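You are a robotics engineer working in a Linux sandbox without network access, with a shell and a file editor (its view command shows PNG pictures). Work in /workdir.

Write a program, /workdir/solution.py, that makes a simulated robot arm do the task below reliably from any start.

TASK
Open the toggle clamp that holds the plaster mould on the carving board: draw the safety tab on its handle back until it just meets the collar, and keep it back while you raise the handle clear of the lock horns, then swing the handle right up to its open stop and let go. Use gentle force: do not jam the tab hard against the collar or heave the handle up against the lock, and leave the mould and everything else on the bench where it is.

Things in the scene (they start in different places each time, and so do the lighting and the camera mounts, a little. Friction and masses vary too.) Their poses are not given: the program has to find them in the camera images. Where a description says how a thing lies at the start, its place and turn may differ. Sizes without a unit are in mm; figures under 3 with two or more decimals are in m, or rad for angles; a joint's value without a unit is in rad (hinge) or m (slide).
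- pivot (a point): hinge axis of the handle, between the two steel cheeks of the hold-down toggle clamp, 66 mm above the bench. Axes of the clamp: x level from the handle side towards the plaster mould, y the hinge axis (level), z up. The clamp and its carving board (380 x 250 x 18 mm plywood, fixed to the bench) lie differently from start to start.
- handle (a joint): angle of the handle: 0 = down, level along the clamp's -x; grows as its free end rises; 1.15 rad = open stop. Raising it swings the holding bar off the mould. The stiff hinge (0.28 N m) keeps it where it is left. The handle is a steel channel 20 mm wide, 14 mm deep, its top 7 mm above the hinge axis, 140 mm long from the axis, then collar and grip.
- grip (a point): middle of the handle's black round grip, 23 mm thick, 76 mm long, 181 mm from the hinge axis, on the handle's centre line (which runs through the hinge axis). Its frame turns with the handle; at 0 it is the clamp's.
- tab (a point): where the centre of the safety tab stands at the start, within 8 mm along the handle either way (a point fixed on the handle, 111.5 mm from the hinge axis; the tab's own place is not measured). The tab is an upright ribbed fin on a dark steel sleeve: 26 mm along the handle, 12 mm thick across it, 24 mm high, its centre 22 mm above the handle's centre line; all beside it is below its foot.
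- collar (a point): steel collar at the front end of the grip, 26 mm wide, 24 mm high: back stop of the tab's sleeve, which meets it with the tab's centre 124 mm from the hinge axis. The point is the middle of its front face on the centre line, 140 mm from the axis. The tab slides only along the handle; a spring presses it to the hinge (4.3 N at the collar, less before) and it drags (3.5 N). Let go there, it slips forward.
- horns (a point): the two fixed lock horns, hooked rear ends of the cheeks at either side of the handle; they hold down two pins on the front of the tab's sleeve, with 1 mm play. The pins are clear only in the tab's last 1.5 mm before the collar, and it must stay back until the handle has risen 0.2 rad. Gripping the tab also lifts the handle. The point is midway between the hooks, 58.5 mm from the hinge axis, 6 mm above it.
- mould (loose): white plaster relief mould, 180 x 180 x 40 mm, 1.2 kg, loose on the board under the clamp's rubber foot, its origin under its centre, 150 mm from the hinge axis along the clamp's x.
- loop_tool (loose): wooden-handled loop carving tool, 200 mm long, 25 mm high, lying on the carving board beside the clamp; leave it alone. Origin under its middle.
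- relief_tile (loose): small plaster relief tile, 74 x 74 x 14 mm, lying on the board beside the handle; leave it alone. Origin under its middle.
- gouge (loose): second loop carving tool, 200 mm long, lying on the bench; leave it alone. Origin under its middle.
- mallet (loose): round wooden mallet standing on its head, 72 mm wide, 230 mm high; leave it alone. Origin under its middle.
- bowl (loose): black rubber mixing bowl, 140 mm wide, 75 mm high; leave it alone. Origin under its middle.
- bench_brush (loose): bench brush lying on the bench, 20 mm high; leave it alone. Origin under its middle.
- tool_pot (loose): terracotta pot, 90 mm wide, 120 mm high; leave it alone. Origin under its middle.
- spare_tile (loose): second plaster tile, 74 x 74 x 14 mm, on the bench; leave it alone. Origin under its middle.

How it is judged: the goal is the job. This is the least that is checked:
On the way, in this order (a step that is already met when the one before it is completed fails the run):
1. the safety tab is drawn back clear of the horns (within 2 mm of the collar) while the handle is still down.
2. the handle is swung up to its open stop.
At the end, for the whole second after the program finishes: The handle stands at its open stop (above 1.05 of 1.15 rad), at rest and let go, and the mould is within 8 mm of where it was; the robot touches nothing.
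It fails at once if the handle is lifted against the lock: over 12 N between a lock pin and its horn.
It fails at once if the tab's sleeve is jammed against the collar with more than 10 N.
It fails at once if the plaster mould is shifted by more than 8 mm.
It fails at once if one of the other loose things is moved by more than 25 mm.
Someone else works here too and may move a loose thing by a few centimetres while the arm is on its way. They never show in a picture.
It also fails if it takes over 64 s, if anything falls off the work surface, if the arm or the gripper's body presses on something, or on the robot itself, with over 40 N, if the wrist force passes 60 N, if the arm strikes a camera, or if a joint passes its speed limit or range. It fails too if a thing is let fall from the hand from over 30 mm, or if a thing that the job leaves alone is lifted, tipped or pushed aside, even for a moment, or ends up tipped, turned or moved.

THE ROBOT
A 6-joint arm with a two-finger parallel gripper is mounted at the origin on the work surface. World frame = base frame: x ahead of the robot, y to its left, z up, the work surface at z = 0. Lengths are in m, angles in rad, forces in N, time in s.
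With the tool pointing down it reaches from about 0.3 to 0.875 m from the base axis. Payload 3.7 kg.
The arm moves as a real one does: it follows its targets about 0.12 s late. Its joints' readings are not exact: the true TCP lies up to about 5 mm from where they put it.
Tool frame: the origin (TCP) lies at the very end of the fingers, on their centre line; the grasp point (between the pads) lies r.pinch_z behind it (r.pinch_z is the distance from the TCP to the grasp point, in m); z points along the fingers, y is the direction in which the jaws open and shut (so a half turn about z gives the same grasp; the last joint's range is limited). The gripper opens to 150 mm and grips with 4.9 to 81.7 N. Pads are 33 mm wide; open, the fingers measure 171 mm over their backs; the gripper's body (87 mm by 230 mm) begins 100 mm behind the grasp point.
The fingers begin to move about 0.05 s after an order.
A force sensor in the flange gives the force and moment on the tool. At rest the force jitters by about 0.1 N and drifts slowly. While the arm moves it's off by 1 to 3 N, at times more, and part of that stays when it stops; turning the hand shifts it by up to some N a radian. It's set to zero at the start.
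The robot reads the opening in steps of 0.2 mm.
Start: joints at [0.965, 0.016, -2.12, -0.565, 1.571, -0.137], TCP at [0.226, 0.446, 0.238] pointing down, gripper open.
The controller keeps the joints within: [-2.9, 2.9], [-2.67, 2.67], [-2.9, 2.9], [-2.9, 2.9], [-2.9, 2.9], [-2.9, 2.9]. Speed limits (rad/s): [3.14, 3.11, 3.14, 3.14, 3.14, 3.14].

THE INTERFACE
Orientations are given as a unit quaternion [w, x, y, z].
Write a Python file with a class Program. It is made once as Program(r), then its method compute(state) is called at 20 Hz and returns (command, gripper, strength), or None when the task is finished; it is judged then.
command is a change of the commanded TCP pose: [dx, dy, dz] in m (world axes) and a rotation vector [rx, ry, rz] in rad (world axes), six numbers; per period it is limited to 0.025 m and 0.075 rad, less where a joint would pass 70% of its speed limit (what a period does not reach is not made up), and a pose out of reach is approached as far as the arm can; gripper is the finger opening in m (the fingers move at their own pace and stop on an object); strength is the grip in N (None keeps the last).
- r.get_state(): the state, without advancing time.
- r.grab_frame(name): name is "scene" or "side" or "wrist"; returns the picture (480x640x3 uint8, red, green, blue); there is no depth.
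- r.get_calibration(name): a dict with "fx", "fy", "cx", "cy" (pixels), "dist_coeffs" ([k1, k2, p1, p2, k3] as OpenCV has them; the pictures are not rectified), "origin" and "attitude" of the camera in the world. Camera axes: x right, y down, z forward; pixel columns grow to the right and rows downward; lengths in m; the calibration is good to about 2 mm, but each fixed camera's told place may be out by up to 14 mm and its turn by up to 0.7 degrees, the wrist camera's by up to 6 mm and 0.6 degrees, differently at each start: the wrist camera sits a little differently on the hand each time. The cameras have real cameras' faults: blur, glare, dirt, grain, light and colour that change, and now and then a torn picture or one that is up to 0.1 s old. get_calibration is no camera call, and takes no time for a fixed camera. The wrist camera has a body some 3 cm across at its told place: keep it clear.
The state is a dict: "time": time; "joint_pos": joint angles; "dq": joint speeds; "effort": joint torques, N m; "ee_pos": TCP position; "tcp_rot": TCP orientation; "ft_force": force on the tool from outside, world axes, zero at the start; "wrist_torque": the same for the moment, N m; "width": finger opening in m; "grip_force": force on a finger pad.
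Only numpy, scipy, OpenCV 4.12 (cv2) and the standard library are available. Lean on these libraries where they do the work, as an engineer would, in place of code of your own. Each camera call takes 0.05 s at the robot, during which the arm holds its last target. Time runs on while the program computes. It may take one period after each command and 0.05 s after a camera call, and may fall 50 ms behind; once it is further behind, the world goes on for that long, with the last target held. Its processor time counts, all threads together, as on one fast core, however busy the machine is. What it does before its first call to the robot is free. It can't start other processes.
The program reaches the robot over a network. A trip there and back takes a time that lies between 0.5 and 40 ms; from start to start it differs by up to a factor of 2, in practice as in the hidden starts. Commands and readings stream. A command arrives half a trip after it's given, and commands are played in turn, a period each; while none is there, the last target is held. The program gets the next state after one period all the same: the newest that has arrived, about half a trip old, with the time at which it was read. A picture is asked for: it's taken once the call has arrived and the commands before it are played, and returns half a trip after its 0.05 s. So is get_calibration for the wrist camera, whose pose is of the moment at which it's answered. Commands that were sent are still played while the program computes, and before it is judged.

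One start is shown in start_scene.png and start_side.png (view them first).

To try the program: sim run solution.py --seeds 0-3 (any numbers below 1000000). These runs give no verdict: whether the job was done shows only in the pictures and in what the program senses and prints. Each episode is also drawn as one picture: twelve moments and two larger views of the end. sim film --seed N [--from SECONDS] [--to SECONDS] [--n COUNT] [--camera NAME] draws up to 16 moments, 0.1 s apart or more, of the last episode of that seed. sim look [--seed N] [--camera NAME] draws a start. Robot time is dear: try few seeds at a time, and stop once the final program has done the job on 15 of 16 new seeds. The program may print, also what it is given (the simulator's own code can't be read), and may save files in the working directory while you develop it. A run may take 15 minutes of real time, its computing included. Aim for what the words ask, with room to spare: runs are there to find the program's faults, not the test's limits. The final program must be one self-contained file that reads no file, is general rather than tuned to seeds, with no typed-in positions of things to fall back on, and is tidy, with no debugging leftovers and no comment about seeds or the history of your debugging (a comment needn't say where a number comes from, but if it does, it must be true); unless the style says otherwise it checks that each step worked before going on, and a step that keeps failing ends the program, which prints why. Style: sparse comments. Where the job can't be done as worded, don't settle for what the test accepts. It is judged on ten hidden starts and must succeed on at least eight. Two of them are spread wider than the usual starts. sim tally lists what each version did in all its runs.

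```bash
cd /workdir; ls -la; sim --help; nproc; python3 -c "import cv2,scipy,numpy;print(cv2.__version__,scipy.__version__,numpy.__version__)"
```

View /workdir/start_scene.png

View /workdir/start_side.png

```text
total 808
drwxr-xr-x  3 agent agent   4096 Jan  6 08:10 .
drwxr-xr-x 23 root  root    4096 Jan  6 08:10 ..
drwxr-xr-x  2 agent agent   4096 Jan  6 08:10 pics
-rw-r--r--  1 agent agent 411218 Jan  1  1970 start_scene.png
-rw-r--r--  1 agent agent 399429 Jan  1  1970 start_side.png
usage: sim [-h] {run,look,film,tally} ...

positional arguments:
  {run,look,film,tally}

options:
  -h, --help            show this help message and exit
4
4.12.0 1.16.1 2.3.5
```

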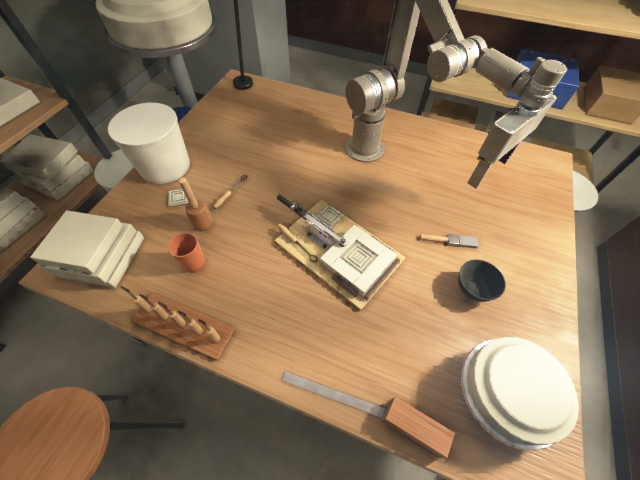

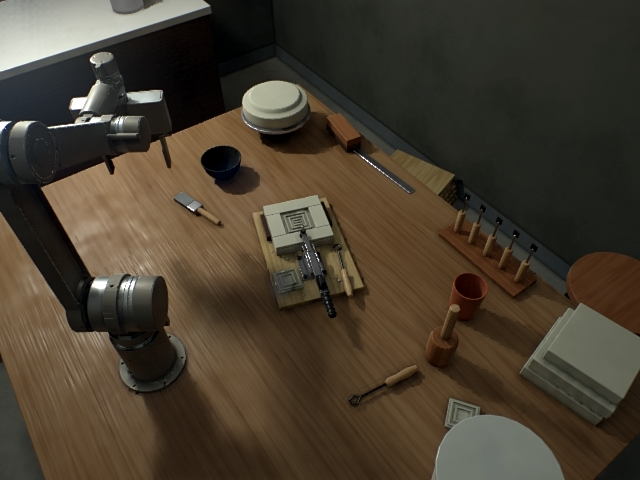

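```bash
cd /workdir; ls pics; for c in run look film tally; do sim $c --help; done; for s in 1 2 3 4 5 6; do sim look --seed $s; done; ls pics
```

```text
usage: sim run [-h] [--seeds SEEDS] [--film] program

positional arguments:
  program

options:
  -h, --help     show this help message and exit
  --seeds SEEDS
  --film
usage: sim look [-h] [--seed SEED] [--camera CAMERA]

options:
  -h, --help       show this help message and exit
  --seed SEED
  --camera CAMERA
usage: sim film [-h] [--seed SEED] [--from START] [--to STOP] [--n N]
                [--camera CAMERA]

options:
  -h, --help       show this help message and exit
  --seed SEED
  --from START
  --to STOP
  --n N
  --camera CAMERA
usage: sim tally [-h] [program]

positional arguments:
  program

options:
  -h, --help  show this help message and exit
picture: /workdir/pics/look_1.png
picture: /workdir/pics/look_2.png
picture: /workdir/pics/look_3.png
picture: /workdir/pics/look_4.png
picture: /workdir/pics/look_5.png
picture: /workdir/pics/look_6.png
look_1.png
look_2.png
look_3.png
look_4.png
look_5.png
look_6.png
```

```bash
cd /workdir; python3 -c "
import cv2,numpy as np
I=[cv2.imread(f'pics/look_{i}.png') for i in range(1,7)]
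print(I[0].shape)
cv2.imwrite('m.png',np.vstack([np.hstack(I[:3]),np.hstack(I[3:])]))"
```

View /workdir/m.png

```text
(480, 640, 3)
```

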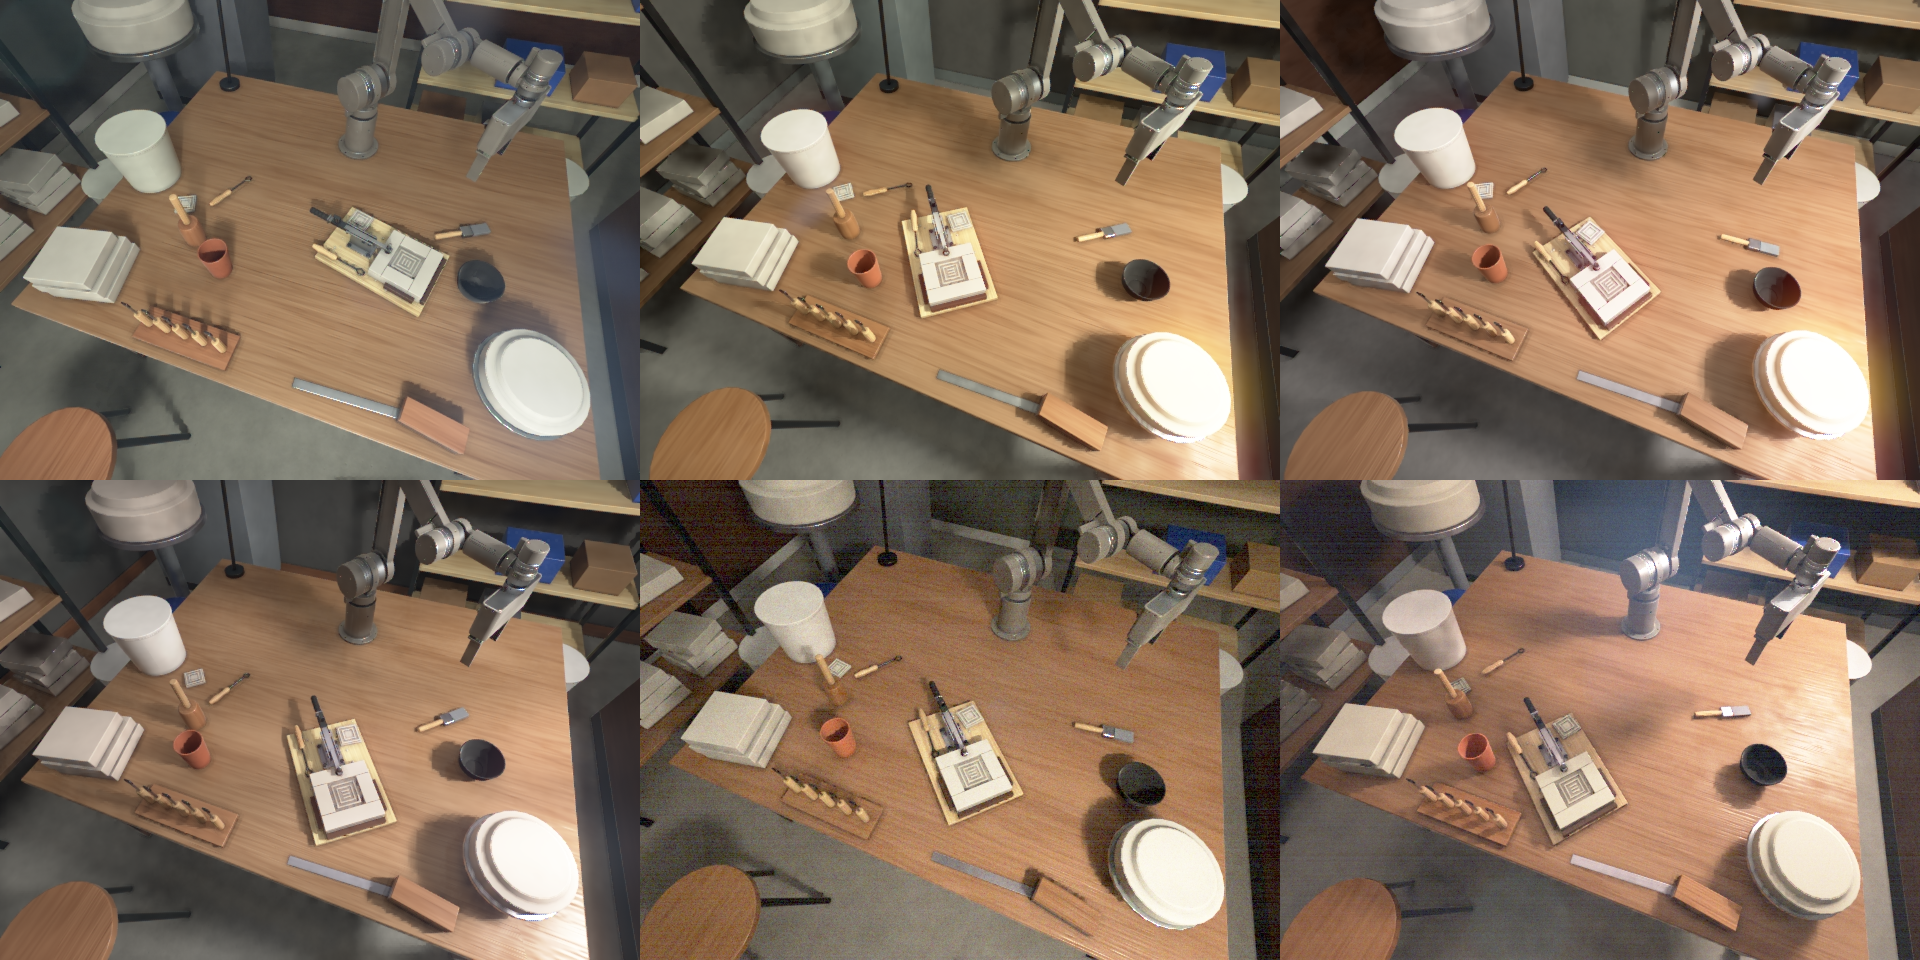

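```bash
cd /workdir; mkdir -p d; cat > probe0.py <<'E'
import numpy as np, cv2, pickle, os, time
from scipy.spatial.transform import Rotation as Rot
class Program:
    def __init__(s,r):
        s.r=r; s.k=0
        print(r.pinch_z, [a for a in dir(r) if not a.startswith('_')]); st=r.get_state(); print(st)
        s.d={}
        for n in ('scene','side','wrist'):
            s.d[n]=(r.grab_frame(n),r.get_calibration(n)); print(n,s.d[n][1])
        s.d['st']=st
        pickle.dump(s.d,open('d/p0_%d.pk'%len([f for f in os.listdir('d') if f.startswith('p0')]),'wb'))
    def compute(s,st):
        return None
E
sim run probe0.py --seeds 0; ls d pics
```

```text
seed 0: ran (1.45 s)
  peaks (forces smoothed over 0.04 s; joint_speed as a share of its limit): {'wrist_N': 0.04, 'joint_speed': 0.0}
  printed:
    0.0115 ['PlanningError', 'get_calibration', 'get_state', 'grab_frame', 'pinch_z']
    {'time': 0.0, 'joint_pos': array([ 0.96519855,  0.01617729, -2.12046391, -0.56427745,  1.5708022 ,
           -0.1368038 ]), 'dq': array([ 1.39835943e-03, -3.45725449e-03, -3.55405685e-03, -1.47280770e-03,
           -2.65522603e-03, -7.55224473e-05]), 'effort': array([ 7.82769144e-03, -2.11528175e+01,  1.67253987e+01, -4.76053005e+00,
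           -7.58810998e-03,  3.72118633e-03]), 'ee_pos': array([0.22556839, 0.44561046, 0.23787498]), 'tcp_rot': array([ 3.12722471e-04,  8.52000534e-01,  5.23540328e-01, -7.18622634e-04]), 'ft_force': array([0., 0., 0.]), 'wrist_torque': array([-2.83423899e-05, -3.98786480e-04,  2.41230089e-04]), 'grip_force': 0.0, 'width': 0.15002400000000002}
    scene {'fx': 329.51111111111106, 'fy': 329.51111111111106, 'cx': 319.5, 'cy': 239.5, 'dist_coeffs': array([-0.0091,  0.0116,  0.    ,  0.    ,  0.    ]), 'origin': array([1.10181612, 0.20171821, 1.01819543]), 'attitude': array([-0.16136634,  0.54287842,  0.79309828, -0.22414067])}
    side {'fx': 509.1, 'fy': 509.1, 'cx': 317.3, 'cy': 246.6, 'dist_coeffs': array([-0.0003,  0.    ,  0.    ,  0.    ,  0.    ]), 'origin': array([-0.00181337, -0.75767068,  1.17046513]), 'attitude': array([-0.32760246,  0.88943926, -0.2993639 ,  0.10934209])}
    wrist {'fx': 487.64666666666665, 'fy': 487.64666666666665, 'cx': 324.0133333333333, 'cy': 237.16666666666666, 'dist_coeffs': array([0., 0., 0., 0., 0.]), 'origin': array([0.24725766, 0.51291187, 0.44491407]), 'attitude': array([ 0.10526983,  0.96707557, -0.23031613, -0.02525044])}
1 run
d:
p0_0.pk

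pics:
look_1.png
look_2.png
look_3.png
look_4.png
look_5.png
look_6.png
```

```bash
cd /workdir; cat > t.py <<'E'
import pickle,cv2,numpy as np
from scipy.spatial.transform import Rotation as Rot
np.set_printoptions(precision=4,suppress=True)
d=pickle.load(open('d/p0_0.pk','rb'))
Q=lambda q:Rot.from_quat(q,scalar_first=True).as_matrix()
R=Q(d['st']['tcp_rot']);c=d['wrist'][1]
print(R);print(R.T@(c['origin']-d['st']['ee_pos']));print(R.T@Q(c['attitude']))
cv2.imwrite('m.png',np.hstack([d[n][0][...,::-1] for n in ('scene','side','wrist')]))
def bp(c,u,v,z):
    r=Q(c['attitude'])@[(u-c['cx'])/c['fx'],(v-c['cy'])/c['fy'],1];return c['origin']+r*(z-c['origin'][2])/r[2]
print(bp(d['scene'][1],360,258,.058),bp(d['scene'][1],287,203,.066),bp(d['side'][1],297,220,.058),bp(d['side'][1],328,305,.066))
E
python3 t.py
```

View /workdir/m.png

```text
[[ 0.4518  0.8921 -0.0009]
 [ 0.8921 -0.4518 -0.0013]
 [-0.0016 -0.0002 -1.    ]]
[ 0.0695 -0.0111 -0.2071]
[[ 0.0012 -0.9769 -0.2137]
 [ 1.      0.0012  0.0001]
 [ 0.0001 -0.2137  0.9769]]
[0.5546 0.1489 0.058 ] [ 0.4372 -0.168   0.066 ] [0.5838 0.1186 0.058 ] [ 0.4667 -0.1828  0.066 ]
```

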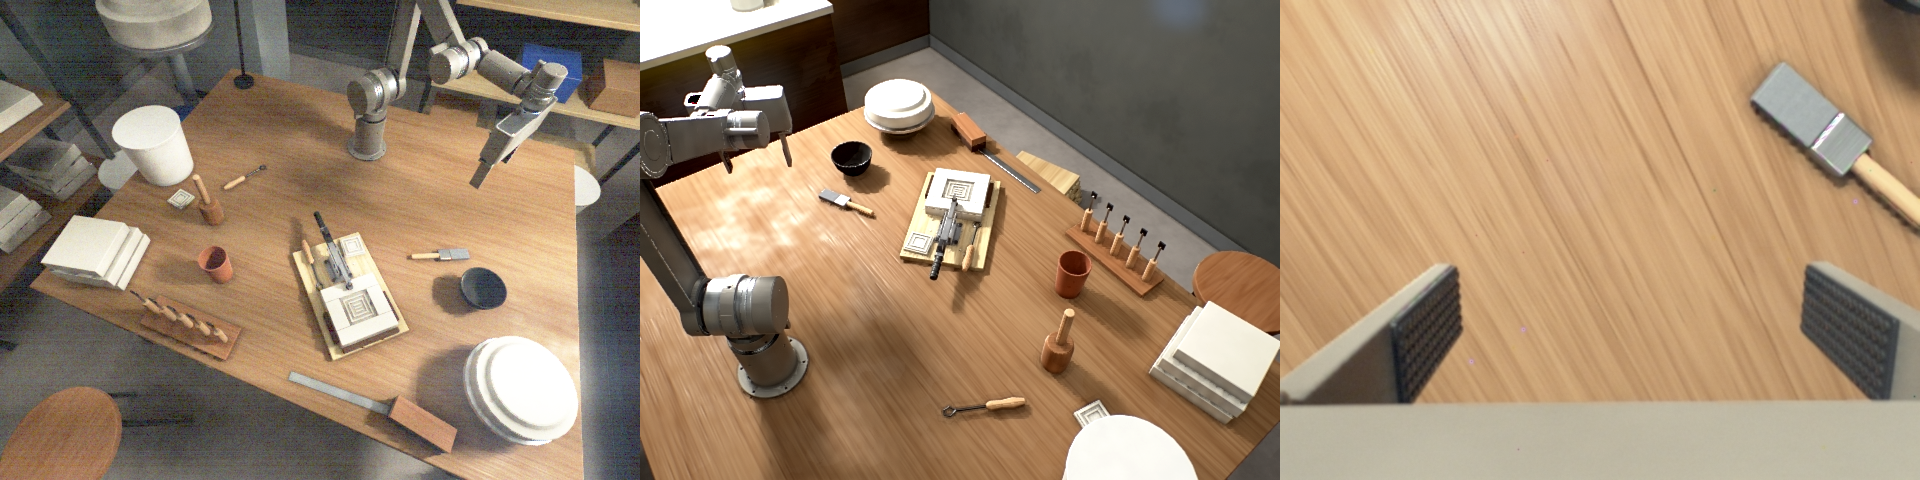

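```bash
cd /workdir; cat >> t.py <<'E'
m=(bp(d['scene'][1],357,305,.058)+bp(d['side'][1],319,190,.058))/2;g=(bp(d['scene'][1],320,221,.066)+bp(d['side'][1],296,268,.066))/2
print(bp(d['scene'][1],357,305,.058),bp(d['side'][1],319,190,.058),m,g,np.linalg.norm(m-g),np.arctan2(*(m-g)[1::-1]))
E
python3 t.py | tail -1
cat > coarse.py <<'E'
import numpy as np, cv2
from scipy.spatial.transform import Rotation as Rot
def qmat(q): return Rot.from_quat(q,scalar_first=True).as_matrix()
def project(cal,P):
    c=(P-cal['origin'])@qmat(cal['attitude'])
    z=np.maximum(c[...,2],1e-3)
    x,y=c[...,0]/z,c[...,1]/z
    r2=x*x+y*y;k=cal['dist_coeffs']
    f=1+r2*(k[0]+r2*(k[1]+r2*k[4]))
    return (cal['fx']*x*f+cal['cx']).astype(np.float32),(cal['fy']*y*f+cal['cy']).astype(np.float32)
def ortho(img,cal,c,yaw,z,xs,ys):
    X,Y=np.meshgrid(xs,ys);cs,sn=np.cos(yaw),np.sin(yaw)
    P=np.stack([c[0]+cs*X-sn*Y,c[1]+sn*X+cs*Y,np.full_like(X,z)],-1)
    return cv2.remap(img,*project(cal,P),cv2.INTER_LINEAR)
E
cat > t2.py <<'E'
from coarse import *
import pickle
d=pickle.load(open('d/p0_0.pk','rb'))
cv2.imwrite('m.png',np.hstack([ortho(*d[n],(0,0),0,.06,np.arange(.15,.95,.001),np.arange(.45,-.45,-.001))[...,::-1] for n in('scene','side')]))
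E
python3 t2.py
```

View /workdir/m.png

```text
[0.715  0.1891 0.058 ] [0.7156 0.1826 0.058 ] [0.7153 0.1859 0.058 ] [ 0.4698 -0.0302  0.066 ] 0.32712841366538936 0.721725655854742
```

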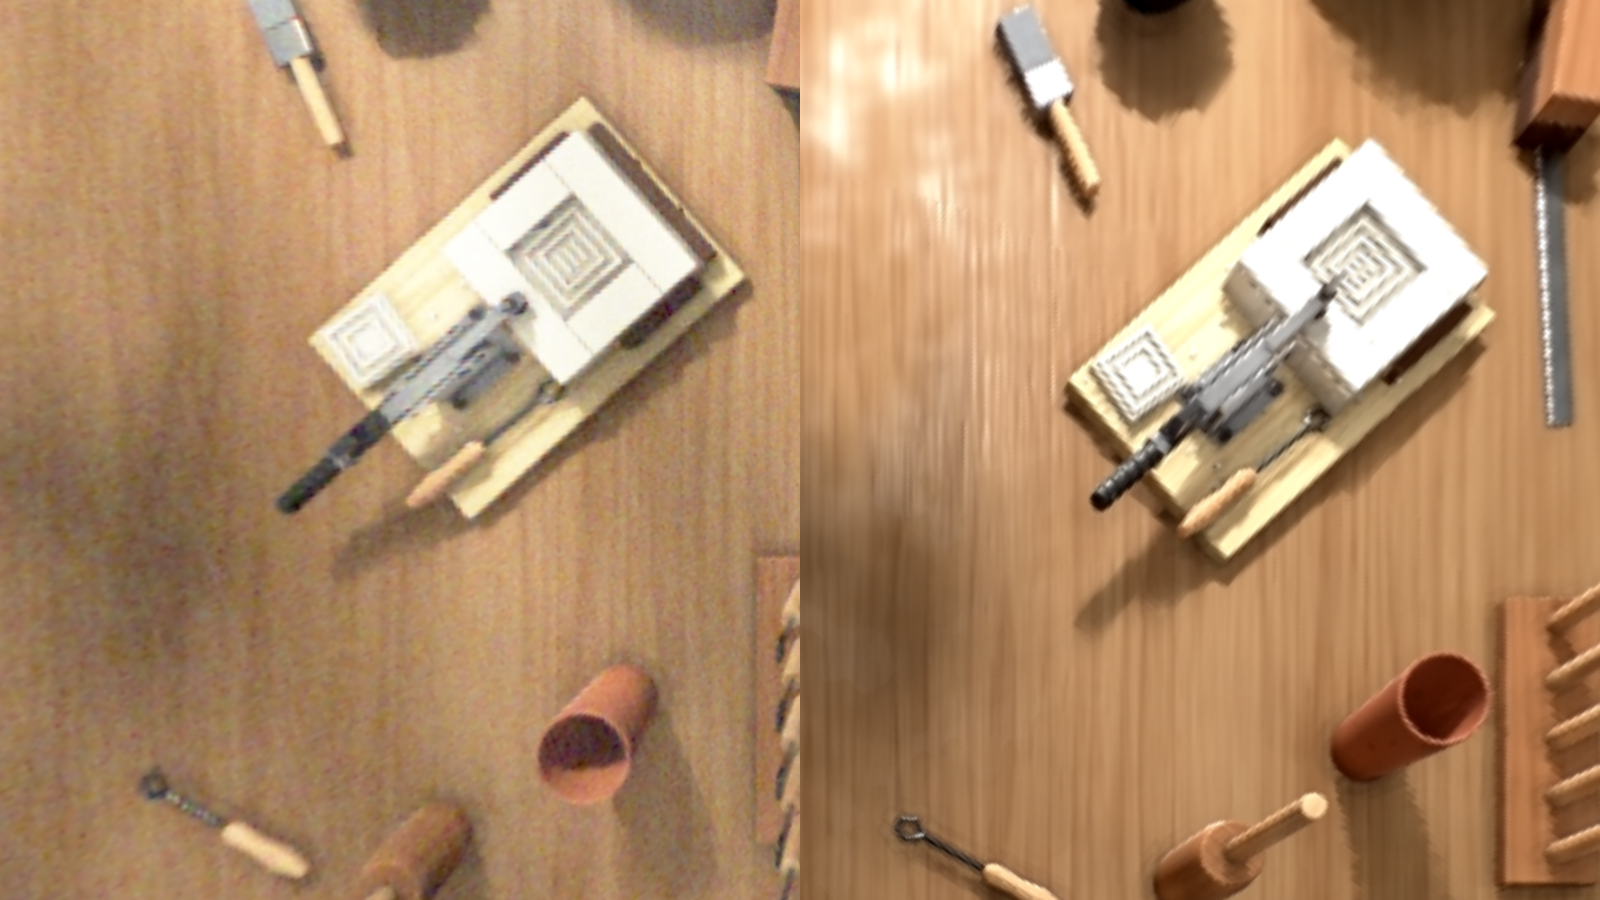

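```bash
cd /workdir; sed -i 's/; print(n,s.d\[n\]\[1\])//; s/; print(st)//; s/print(r.pinch_z.*_.)\]); //' probe0.py; sed -i "s/'d\/p0_%d.pk'%len(.*)\]),'wb'/'d\/p0_%d.pk'%int(s.d['scene'][1]['origin'][0]*1e6),'wb'/" probe0.py; cat probe0.py; sim run probe0.py --seeds 1-9 | grep seed; ls d
cat >> coarse.py <<'E'

def clamp_mask(boxes,yaw,n,res,centre):
    m=np.zeros((n,n),np.float32);cs,sn=np.cos(yaw),np.sin(yaw)
    for x0,x1,y0,y1,v in boxes:
        p=np.array([[x0,y0],[x1,y0],[x1,y1],[x0,y1]])-[centre,0]
        p=p@np.array([[cs,sn],[-sn,cs]])/res+(n-1)/2
        cv2.fillConvexPoly(m,np.round(p*16).astype(np.int32),v,shift=4)
    return m
def balanced(m):
    return (m>0)/np.float32((m>0).sum())-(m<0)/np.float32((m<0).sum())
def coarse(views):
    res=.005;xs=np.arange(-.05,1.2,res);ys=np.arange(-.7,.7,res);n=101
    W=[];D=[]
    for img,cal in views:
        o=ortho(cv2.GaussianBlur(img,(0,0),.8),cal,(0,0),0,.06,xs,ys).astype(np.float32)+8
        W.append(np.log(o[...,2]));D.append(np.log(o[...,0]))
    W=np.mean(W,0);D=np.mean(D,0)
    out=[]
    for yaw in np.arange(-np.pi,np.pi,.06):
        a=balanced(clamp_mask([(.035,.265,-.115,.115,-1),(.06,.24,-.09,.09,1),(.11,.19,-.04,.04,0),(.03,.11,-.02,.02,0)],yaw,n,res,.01))
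        b=balanced(clamp_mask([(-.245,-.07,-.04,.04,1),(-.228,-.07,-.02,.02,0),(-.219,-.07,-.009,.009,-1)],yaw,n,res,.01))
        sa=cv2.matchTemplate(W,a,cv2.TM_CCORR);sb=cv2.matchTemplate(D,b,cv2.TM_CCORR)
        sb=cv2.dilate(sb,np.ones((3,3)))
        s=np.sqrt(np.maximum(sa,0)*np.maximum(sb,0))
        _,v,_,(i,j)=cv2.minMaxLoc(s)
        out.append((v,xs[i+n//2]-.01*np.cos(yaw),ys[j+n//2]-.01*np.sin(yaw),yaw,sa[j,i],sb[j,i]))
    out=np.array(out);b=out[out[:,0].argmax()]
    far=(np.abs(out[:,3]-b[3])>.5)|(np.hypot(*(out[:,1:3]-b[1:3]).T)>.1)
    return b,out[far,0].max()
E
cat > t2.py <<'E'
from coarse import *
import pickle,glob,time
np.set_printoptions(precision=3,suppress=True)
T=[]
for f in sorted(glob.glob('d/p0*')):
    d=pickle.load(open(f,'rb'));t=time.process_time()
    b,s=coarse([d['scene'],d['side']]);print(f,b,s,time.process_time()-t)
    T.append(np.vstack([ortho(*d[n],b[1:3],b[3],.06,np.arange(-.27,.29,.0015),np.arange(.15,-.15,-.0015))[...,::-1] for n in('scene','side')]))
    T[-1][[100,300],::4]=(0,0,255);T[-1][::4,180]=(0,0,255)
cv2.imwrite('m.png',np.vstack([np.hstack(T[:5]),np.hstack(T[5:10])]))
E
python3 t2.py
```

View /workdir/m.png

```text
import numpy as np, cv2, pickle, os, time
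from scipy.spatial.transform import Rotation as Rot
class Program:
    def __init__(s,r):
        s.r=r; s.k=0
        st=r.get_state()
        s.d={}
        for n in ('scene','side','wrist'):
            s.d[n]=(r.grab_frame(n),r.get_calibration(n))
        s.d['st']=st
        pickle.dump(s.d,open('d/p0_%d.pk'%int(s.d['scene'][1]['origin'][0]*1e6),'wb'))
    def compute(s,st):
        return None
seed 1: ran (1.46 s)
seed 2: ran (1.46 s)
seed 3: ran (1.46 s)
seed 4: ran (1.46 s)
seed 5: ran (1.46 s)
seed 6: ran (1.46 s)
seed 7: ran (1.46 s)
seed 8: ran (1.45 s)
seed 9: ran (1.46 s)
p0_0.pk
p0_1092001.pk
p0_1104466.pk
p0_1105642.pk
p0_1108478.pk
p0_1112073.pk
p0_1116201.pk
p0_1117962.pk
p0_1120387.pk
p0_1138408.pk
d/p0_0.pk [0.639 0.602 0.094 0.698 0.659 0.619] 0.3859440088272095 0.28805142100000003
d/p0_1092001.pk [0.613 0.612 0.119 0.698 0.619 0.607] 0.3420814573764801 0.24738847100000005
d/p0_1104466.pk [ 0.577  0.631 -0.069  1.178  0.539  0.617] 0.3558984398841858 0.21254179799999995
d/p0_1105642.pk [ 0.668  0.714 -0.098  0.878  0.617  0.724] 0.299405962228775 0.20615205199999997
d/p0_1108478.pk [0.603 0.502 0.14  1.298 0.603 0.602] 0.5371474623680115 0.23478551299999983
d/p0_1112073.pk [ 0.413  0.613 -0.017  0.758  0.379  0.449] 0.30978187918663025 0.22115388100000022
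d/p0_1116201.pk [0.698 0.617 0.079 0.638 0.77  0.633] 0.40582066774368286 0.2090209820000002
d/p0_1117962.pk [ 0.5    0.572 -0.076  0.638  0.503  0.496] 0.3555501699447632 0.19574588399999993
d/p0_1120387.pk [ 0.727  0.625 -0.063  0.998  0.727  0.728] 0.3992570638656616 0.19397441599999965
d/p0_1138408.pk [0.547 0.561 0.011 1.178 0.49  0.611] 0.365010529756546 0.19974347999999997
```

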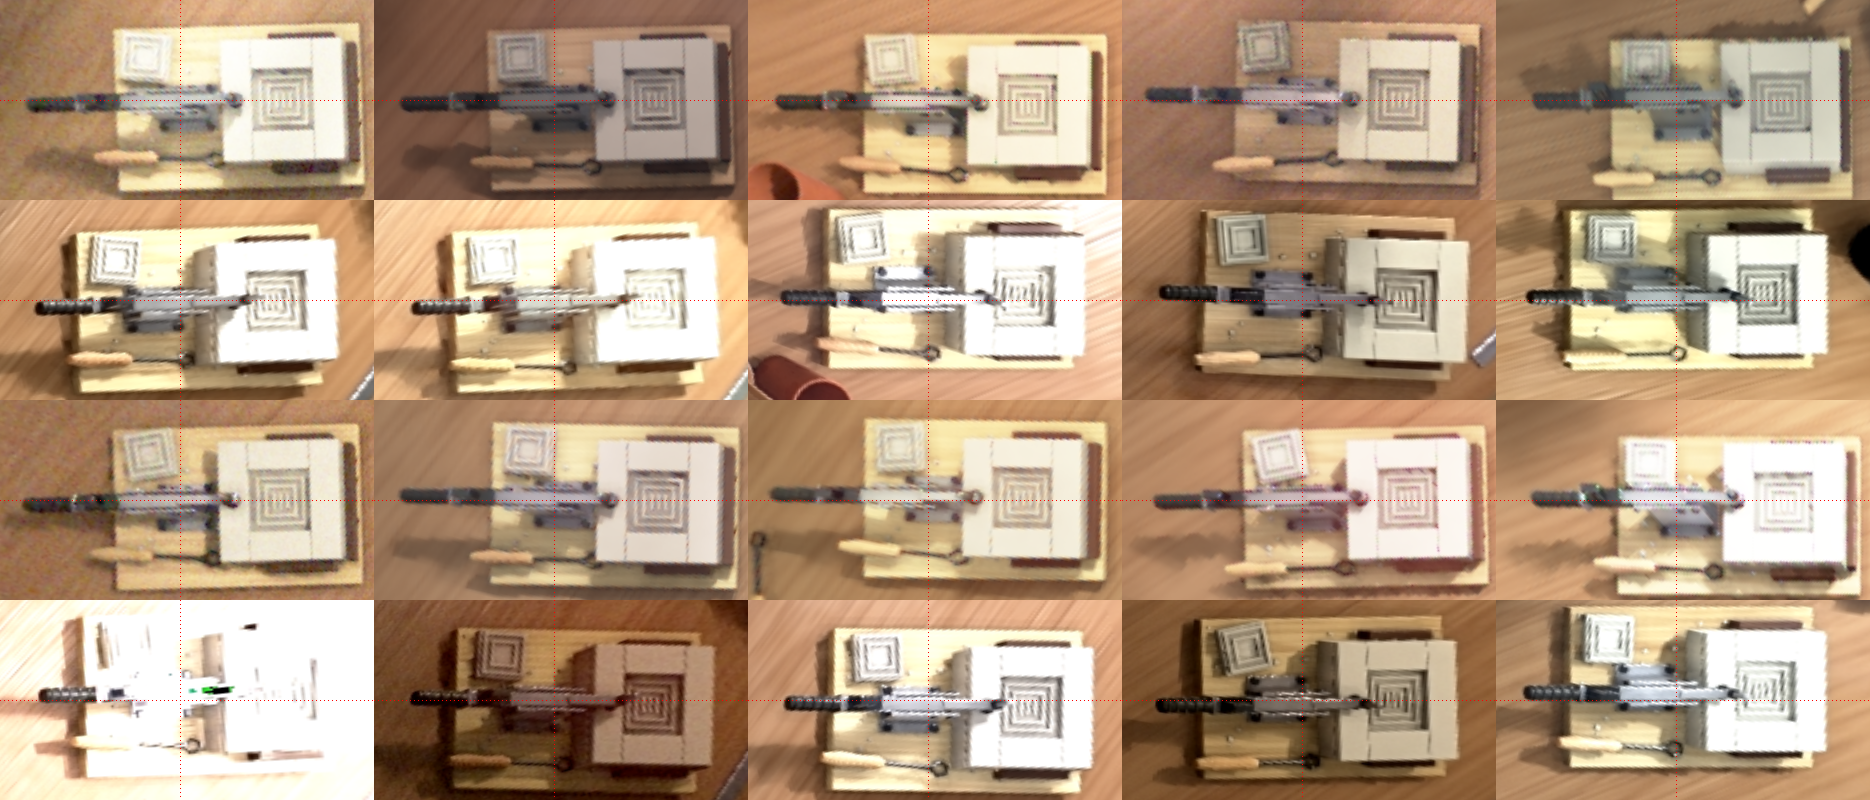

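```bash
cd /workdir; cp coarse.py probe1.py; cat >> probe1.py <<'E'
import pickle
def tool(yaw,tilt=0.):
    return Rot.from_euler('ZYX',[yaw,tilt,np.pi])
class Program:
    def __init__(s,r):
        s.r=r; s.st=r.get_state(); s.p=s.st['ee_pos'].copy(); s.R=Rot.from_quat(s.st['tcp_rot'],scalar_first=True); s.w=.15; s.f=20; s.log=[]; s.g=s.run()
    def compute(s,st):
        s.st=st; s.log.append((st,s.p.copy()))
        return next(s.g,None)
    def step(s,p,R):
        c=np.r_[p-s.p,(R*s.R.inv()).as_rotvec()];s.p=np.array(p);s.R=R
        return c,s.w,s.f
    def move(s,p,R,v=.25,w=.8):
        p0,R0=s.p.copy(),s.R;rv=(R*R0.inv()).as_rotvec()
        n=int(max(np.linalg.norm(p-p0)/v,np.linalg.norm(rv)/w,.3)*1.5*20)+1
        for i in range(1,n+1):
            u=i/n;u=u*u*(3-2*u)
            yield s.step(p0+u*(p-p0),Rot.from_rotvec(u*rv)*R0)
    def hold(s,t):
        for i in range(int(t*20)): yield s.step(s.p,s.R)
    def run(s):
        r=s.r;d={n:(r.grab_frame(n),r.get_calibration(n)) for n in('scene','side')}
        b,_=coarse([d['scene'],d['side']]);yaw=b[3];ex=np.array([np.cos(yaw),np.sin(yaw),0]);ey=np.array([-ex[1],ex[0],0]);o=np.r_[b[1:3],0]
        d['b']=b;d['w']=[]
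        for x,y,z,t in [(-.11,0,.25,0),(-.16,0,.14,0),(-.11,0,.125,0),(-.14,.05,.14,0),(-.14,-.05,.14,0),(-.16,0,.14,-.35)]:
            yield from s.move(o+x*ex+y*ey+[0,0,z],tool(yaw,t))
            yield from s.hold(.5)
            d['w'].append((r.grab_frame('wrist'),r.get_calibration('wrist'),s.st))
            print(np.round(s.st['joint_pos'],2),np.round(s.st['ee_pos']-s.p,4),np.round(s.st['ft_force'],2))
        d['log']=s.log
        pickle.dump(d,open('d/p1_%d.pk'%int(d['scene'][1]['origin'][0]*1e6),'wb'))
E
sim run probe1.py --seeds 0-1; ls d; cat > t3.py <<'E'
import pickle,cv2,numpy as np,sys
d=pickle.load(open(sys.argv[1],'rb'));I=[w[0][...,::-1] for w in d['w']]
cv2.imwrite(sys.argv[2],np.vstack([np.hstack(I[:3]),np.hstack(I[3:])]))
E
python3 t3.py d/p1_1101816.pk m.png;python3 t3.py $(ls d/p1_* | grep -v 1101816) m2.png
```

View /workdir/m.png

View /workdir/m2.png

```text
seed 0: ran (11.22 s, 0.36 s of it while the program computed)
  peaks (forces smoothed over 0.04 s; joint_speed as a share of its limit): {'wrist_N': 1.41, 'joint_speed': 0.37}
  printed:
    [-0.09  0.04 -2.05 -0.52  1.57 -0.79] [0.0003 0.0007 0.0007] [ 1.24 -0.02 -0.65]
    [-0.16  0.18 -2.35 -0.95  1.57 -0.86] [0.0006 0.0003 0.0008] [ 1.36 -0.63  0.11]
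    [-0.09  0.29 -2.26 -0.98  1.57 -0.79] [0.0001 0.0007 0.0004] [ 1.56 -0.07 -0.86]
    [-0.06  0.15 -2.39 -0.97  1.57 -0.76] [0.0006 0.0003 0.0008] [ 2.27 -1.11 -0.6 ]
    [-0.2   0.27 -2.21 -0.91  1.57 -0.89] [0.     0.0003 0.0003] [ 1.08 -1.03  0.08]
    [-0.34  0.26 -2.6  -1.48  1.87 -1.01] [0.0007 0.0007 0.0011] [ 1.37 -1.48  1.52]
seed 1: ran (10.92 s, 0.19 s of it while the program computed)
  peaks (forces smoothed over 0.04 s; joint_speed as a share of its limit): {'wrist_N': 1.28, 'joint_speed': 0.28}
  printed:
    [-0.07 -0.07 -2.16 -0.52  1.57 -1.37] [0.0002 0.0007 0.0007] [ 0.58  1.36 -0.36]
    [-0.18  0.14 -2.4  -0.97  1.57 -1.48] [0.0007 0.0002 0.001 ] [0.67 0.61 0.44]
    [-0.07  0.21 -2.38 -1.02  1.57 -1.37] [0.0001 0.0006 0.0002] [0.29 0.71 0.36]
    [-0.12  0.04 -2.51 -0.99  1.57 -1.42] [0.0007 0.0004 0.0008] [1.77 1.17 0.17]
    [-0.15  0.24 -2.26 -0.93  1.57 -1.45] [-0.0001  0.0006  0.0003] [0.67 0.9  0.56]
    [-0.39  0.13 -2.45 -0.97  1.92 -1.7 ] [0.0007 0.0003 0.0011] [ 0.89  0.29 -0.57]
seed 0 drawn, picture: /workdir/pics/film_12_0.png
seed 1 drawn, picture: /workdir/pics/film_12_1.png
2 run
p0_0.pk
p0_1092001.pk
p0_1104466.pk
p0_1105642.pk
p0_1108478.pk
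p0_1112073.pk
p0_1116201.pk
p0_1117962.pk
p0_1120387.pk
p0_1138408.pk
p1_1101816.pk
p1_1108478.pk
```

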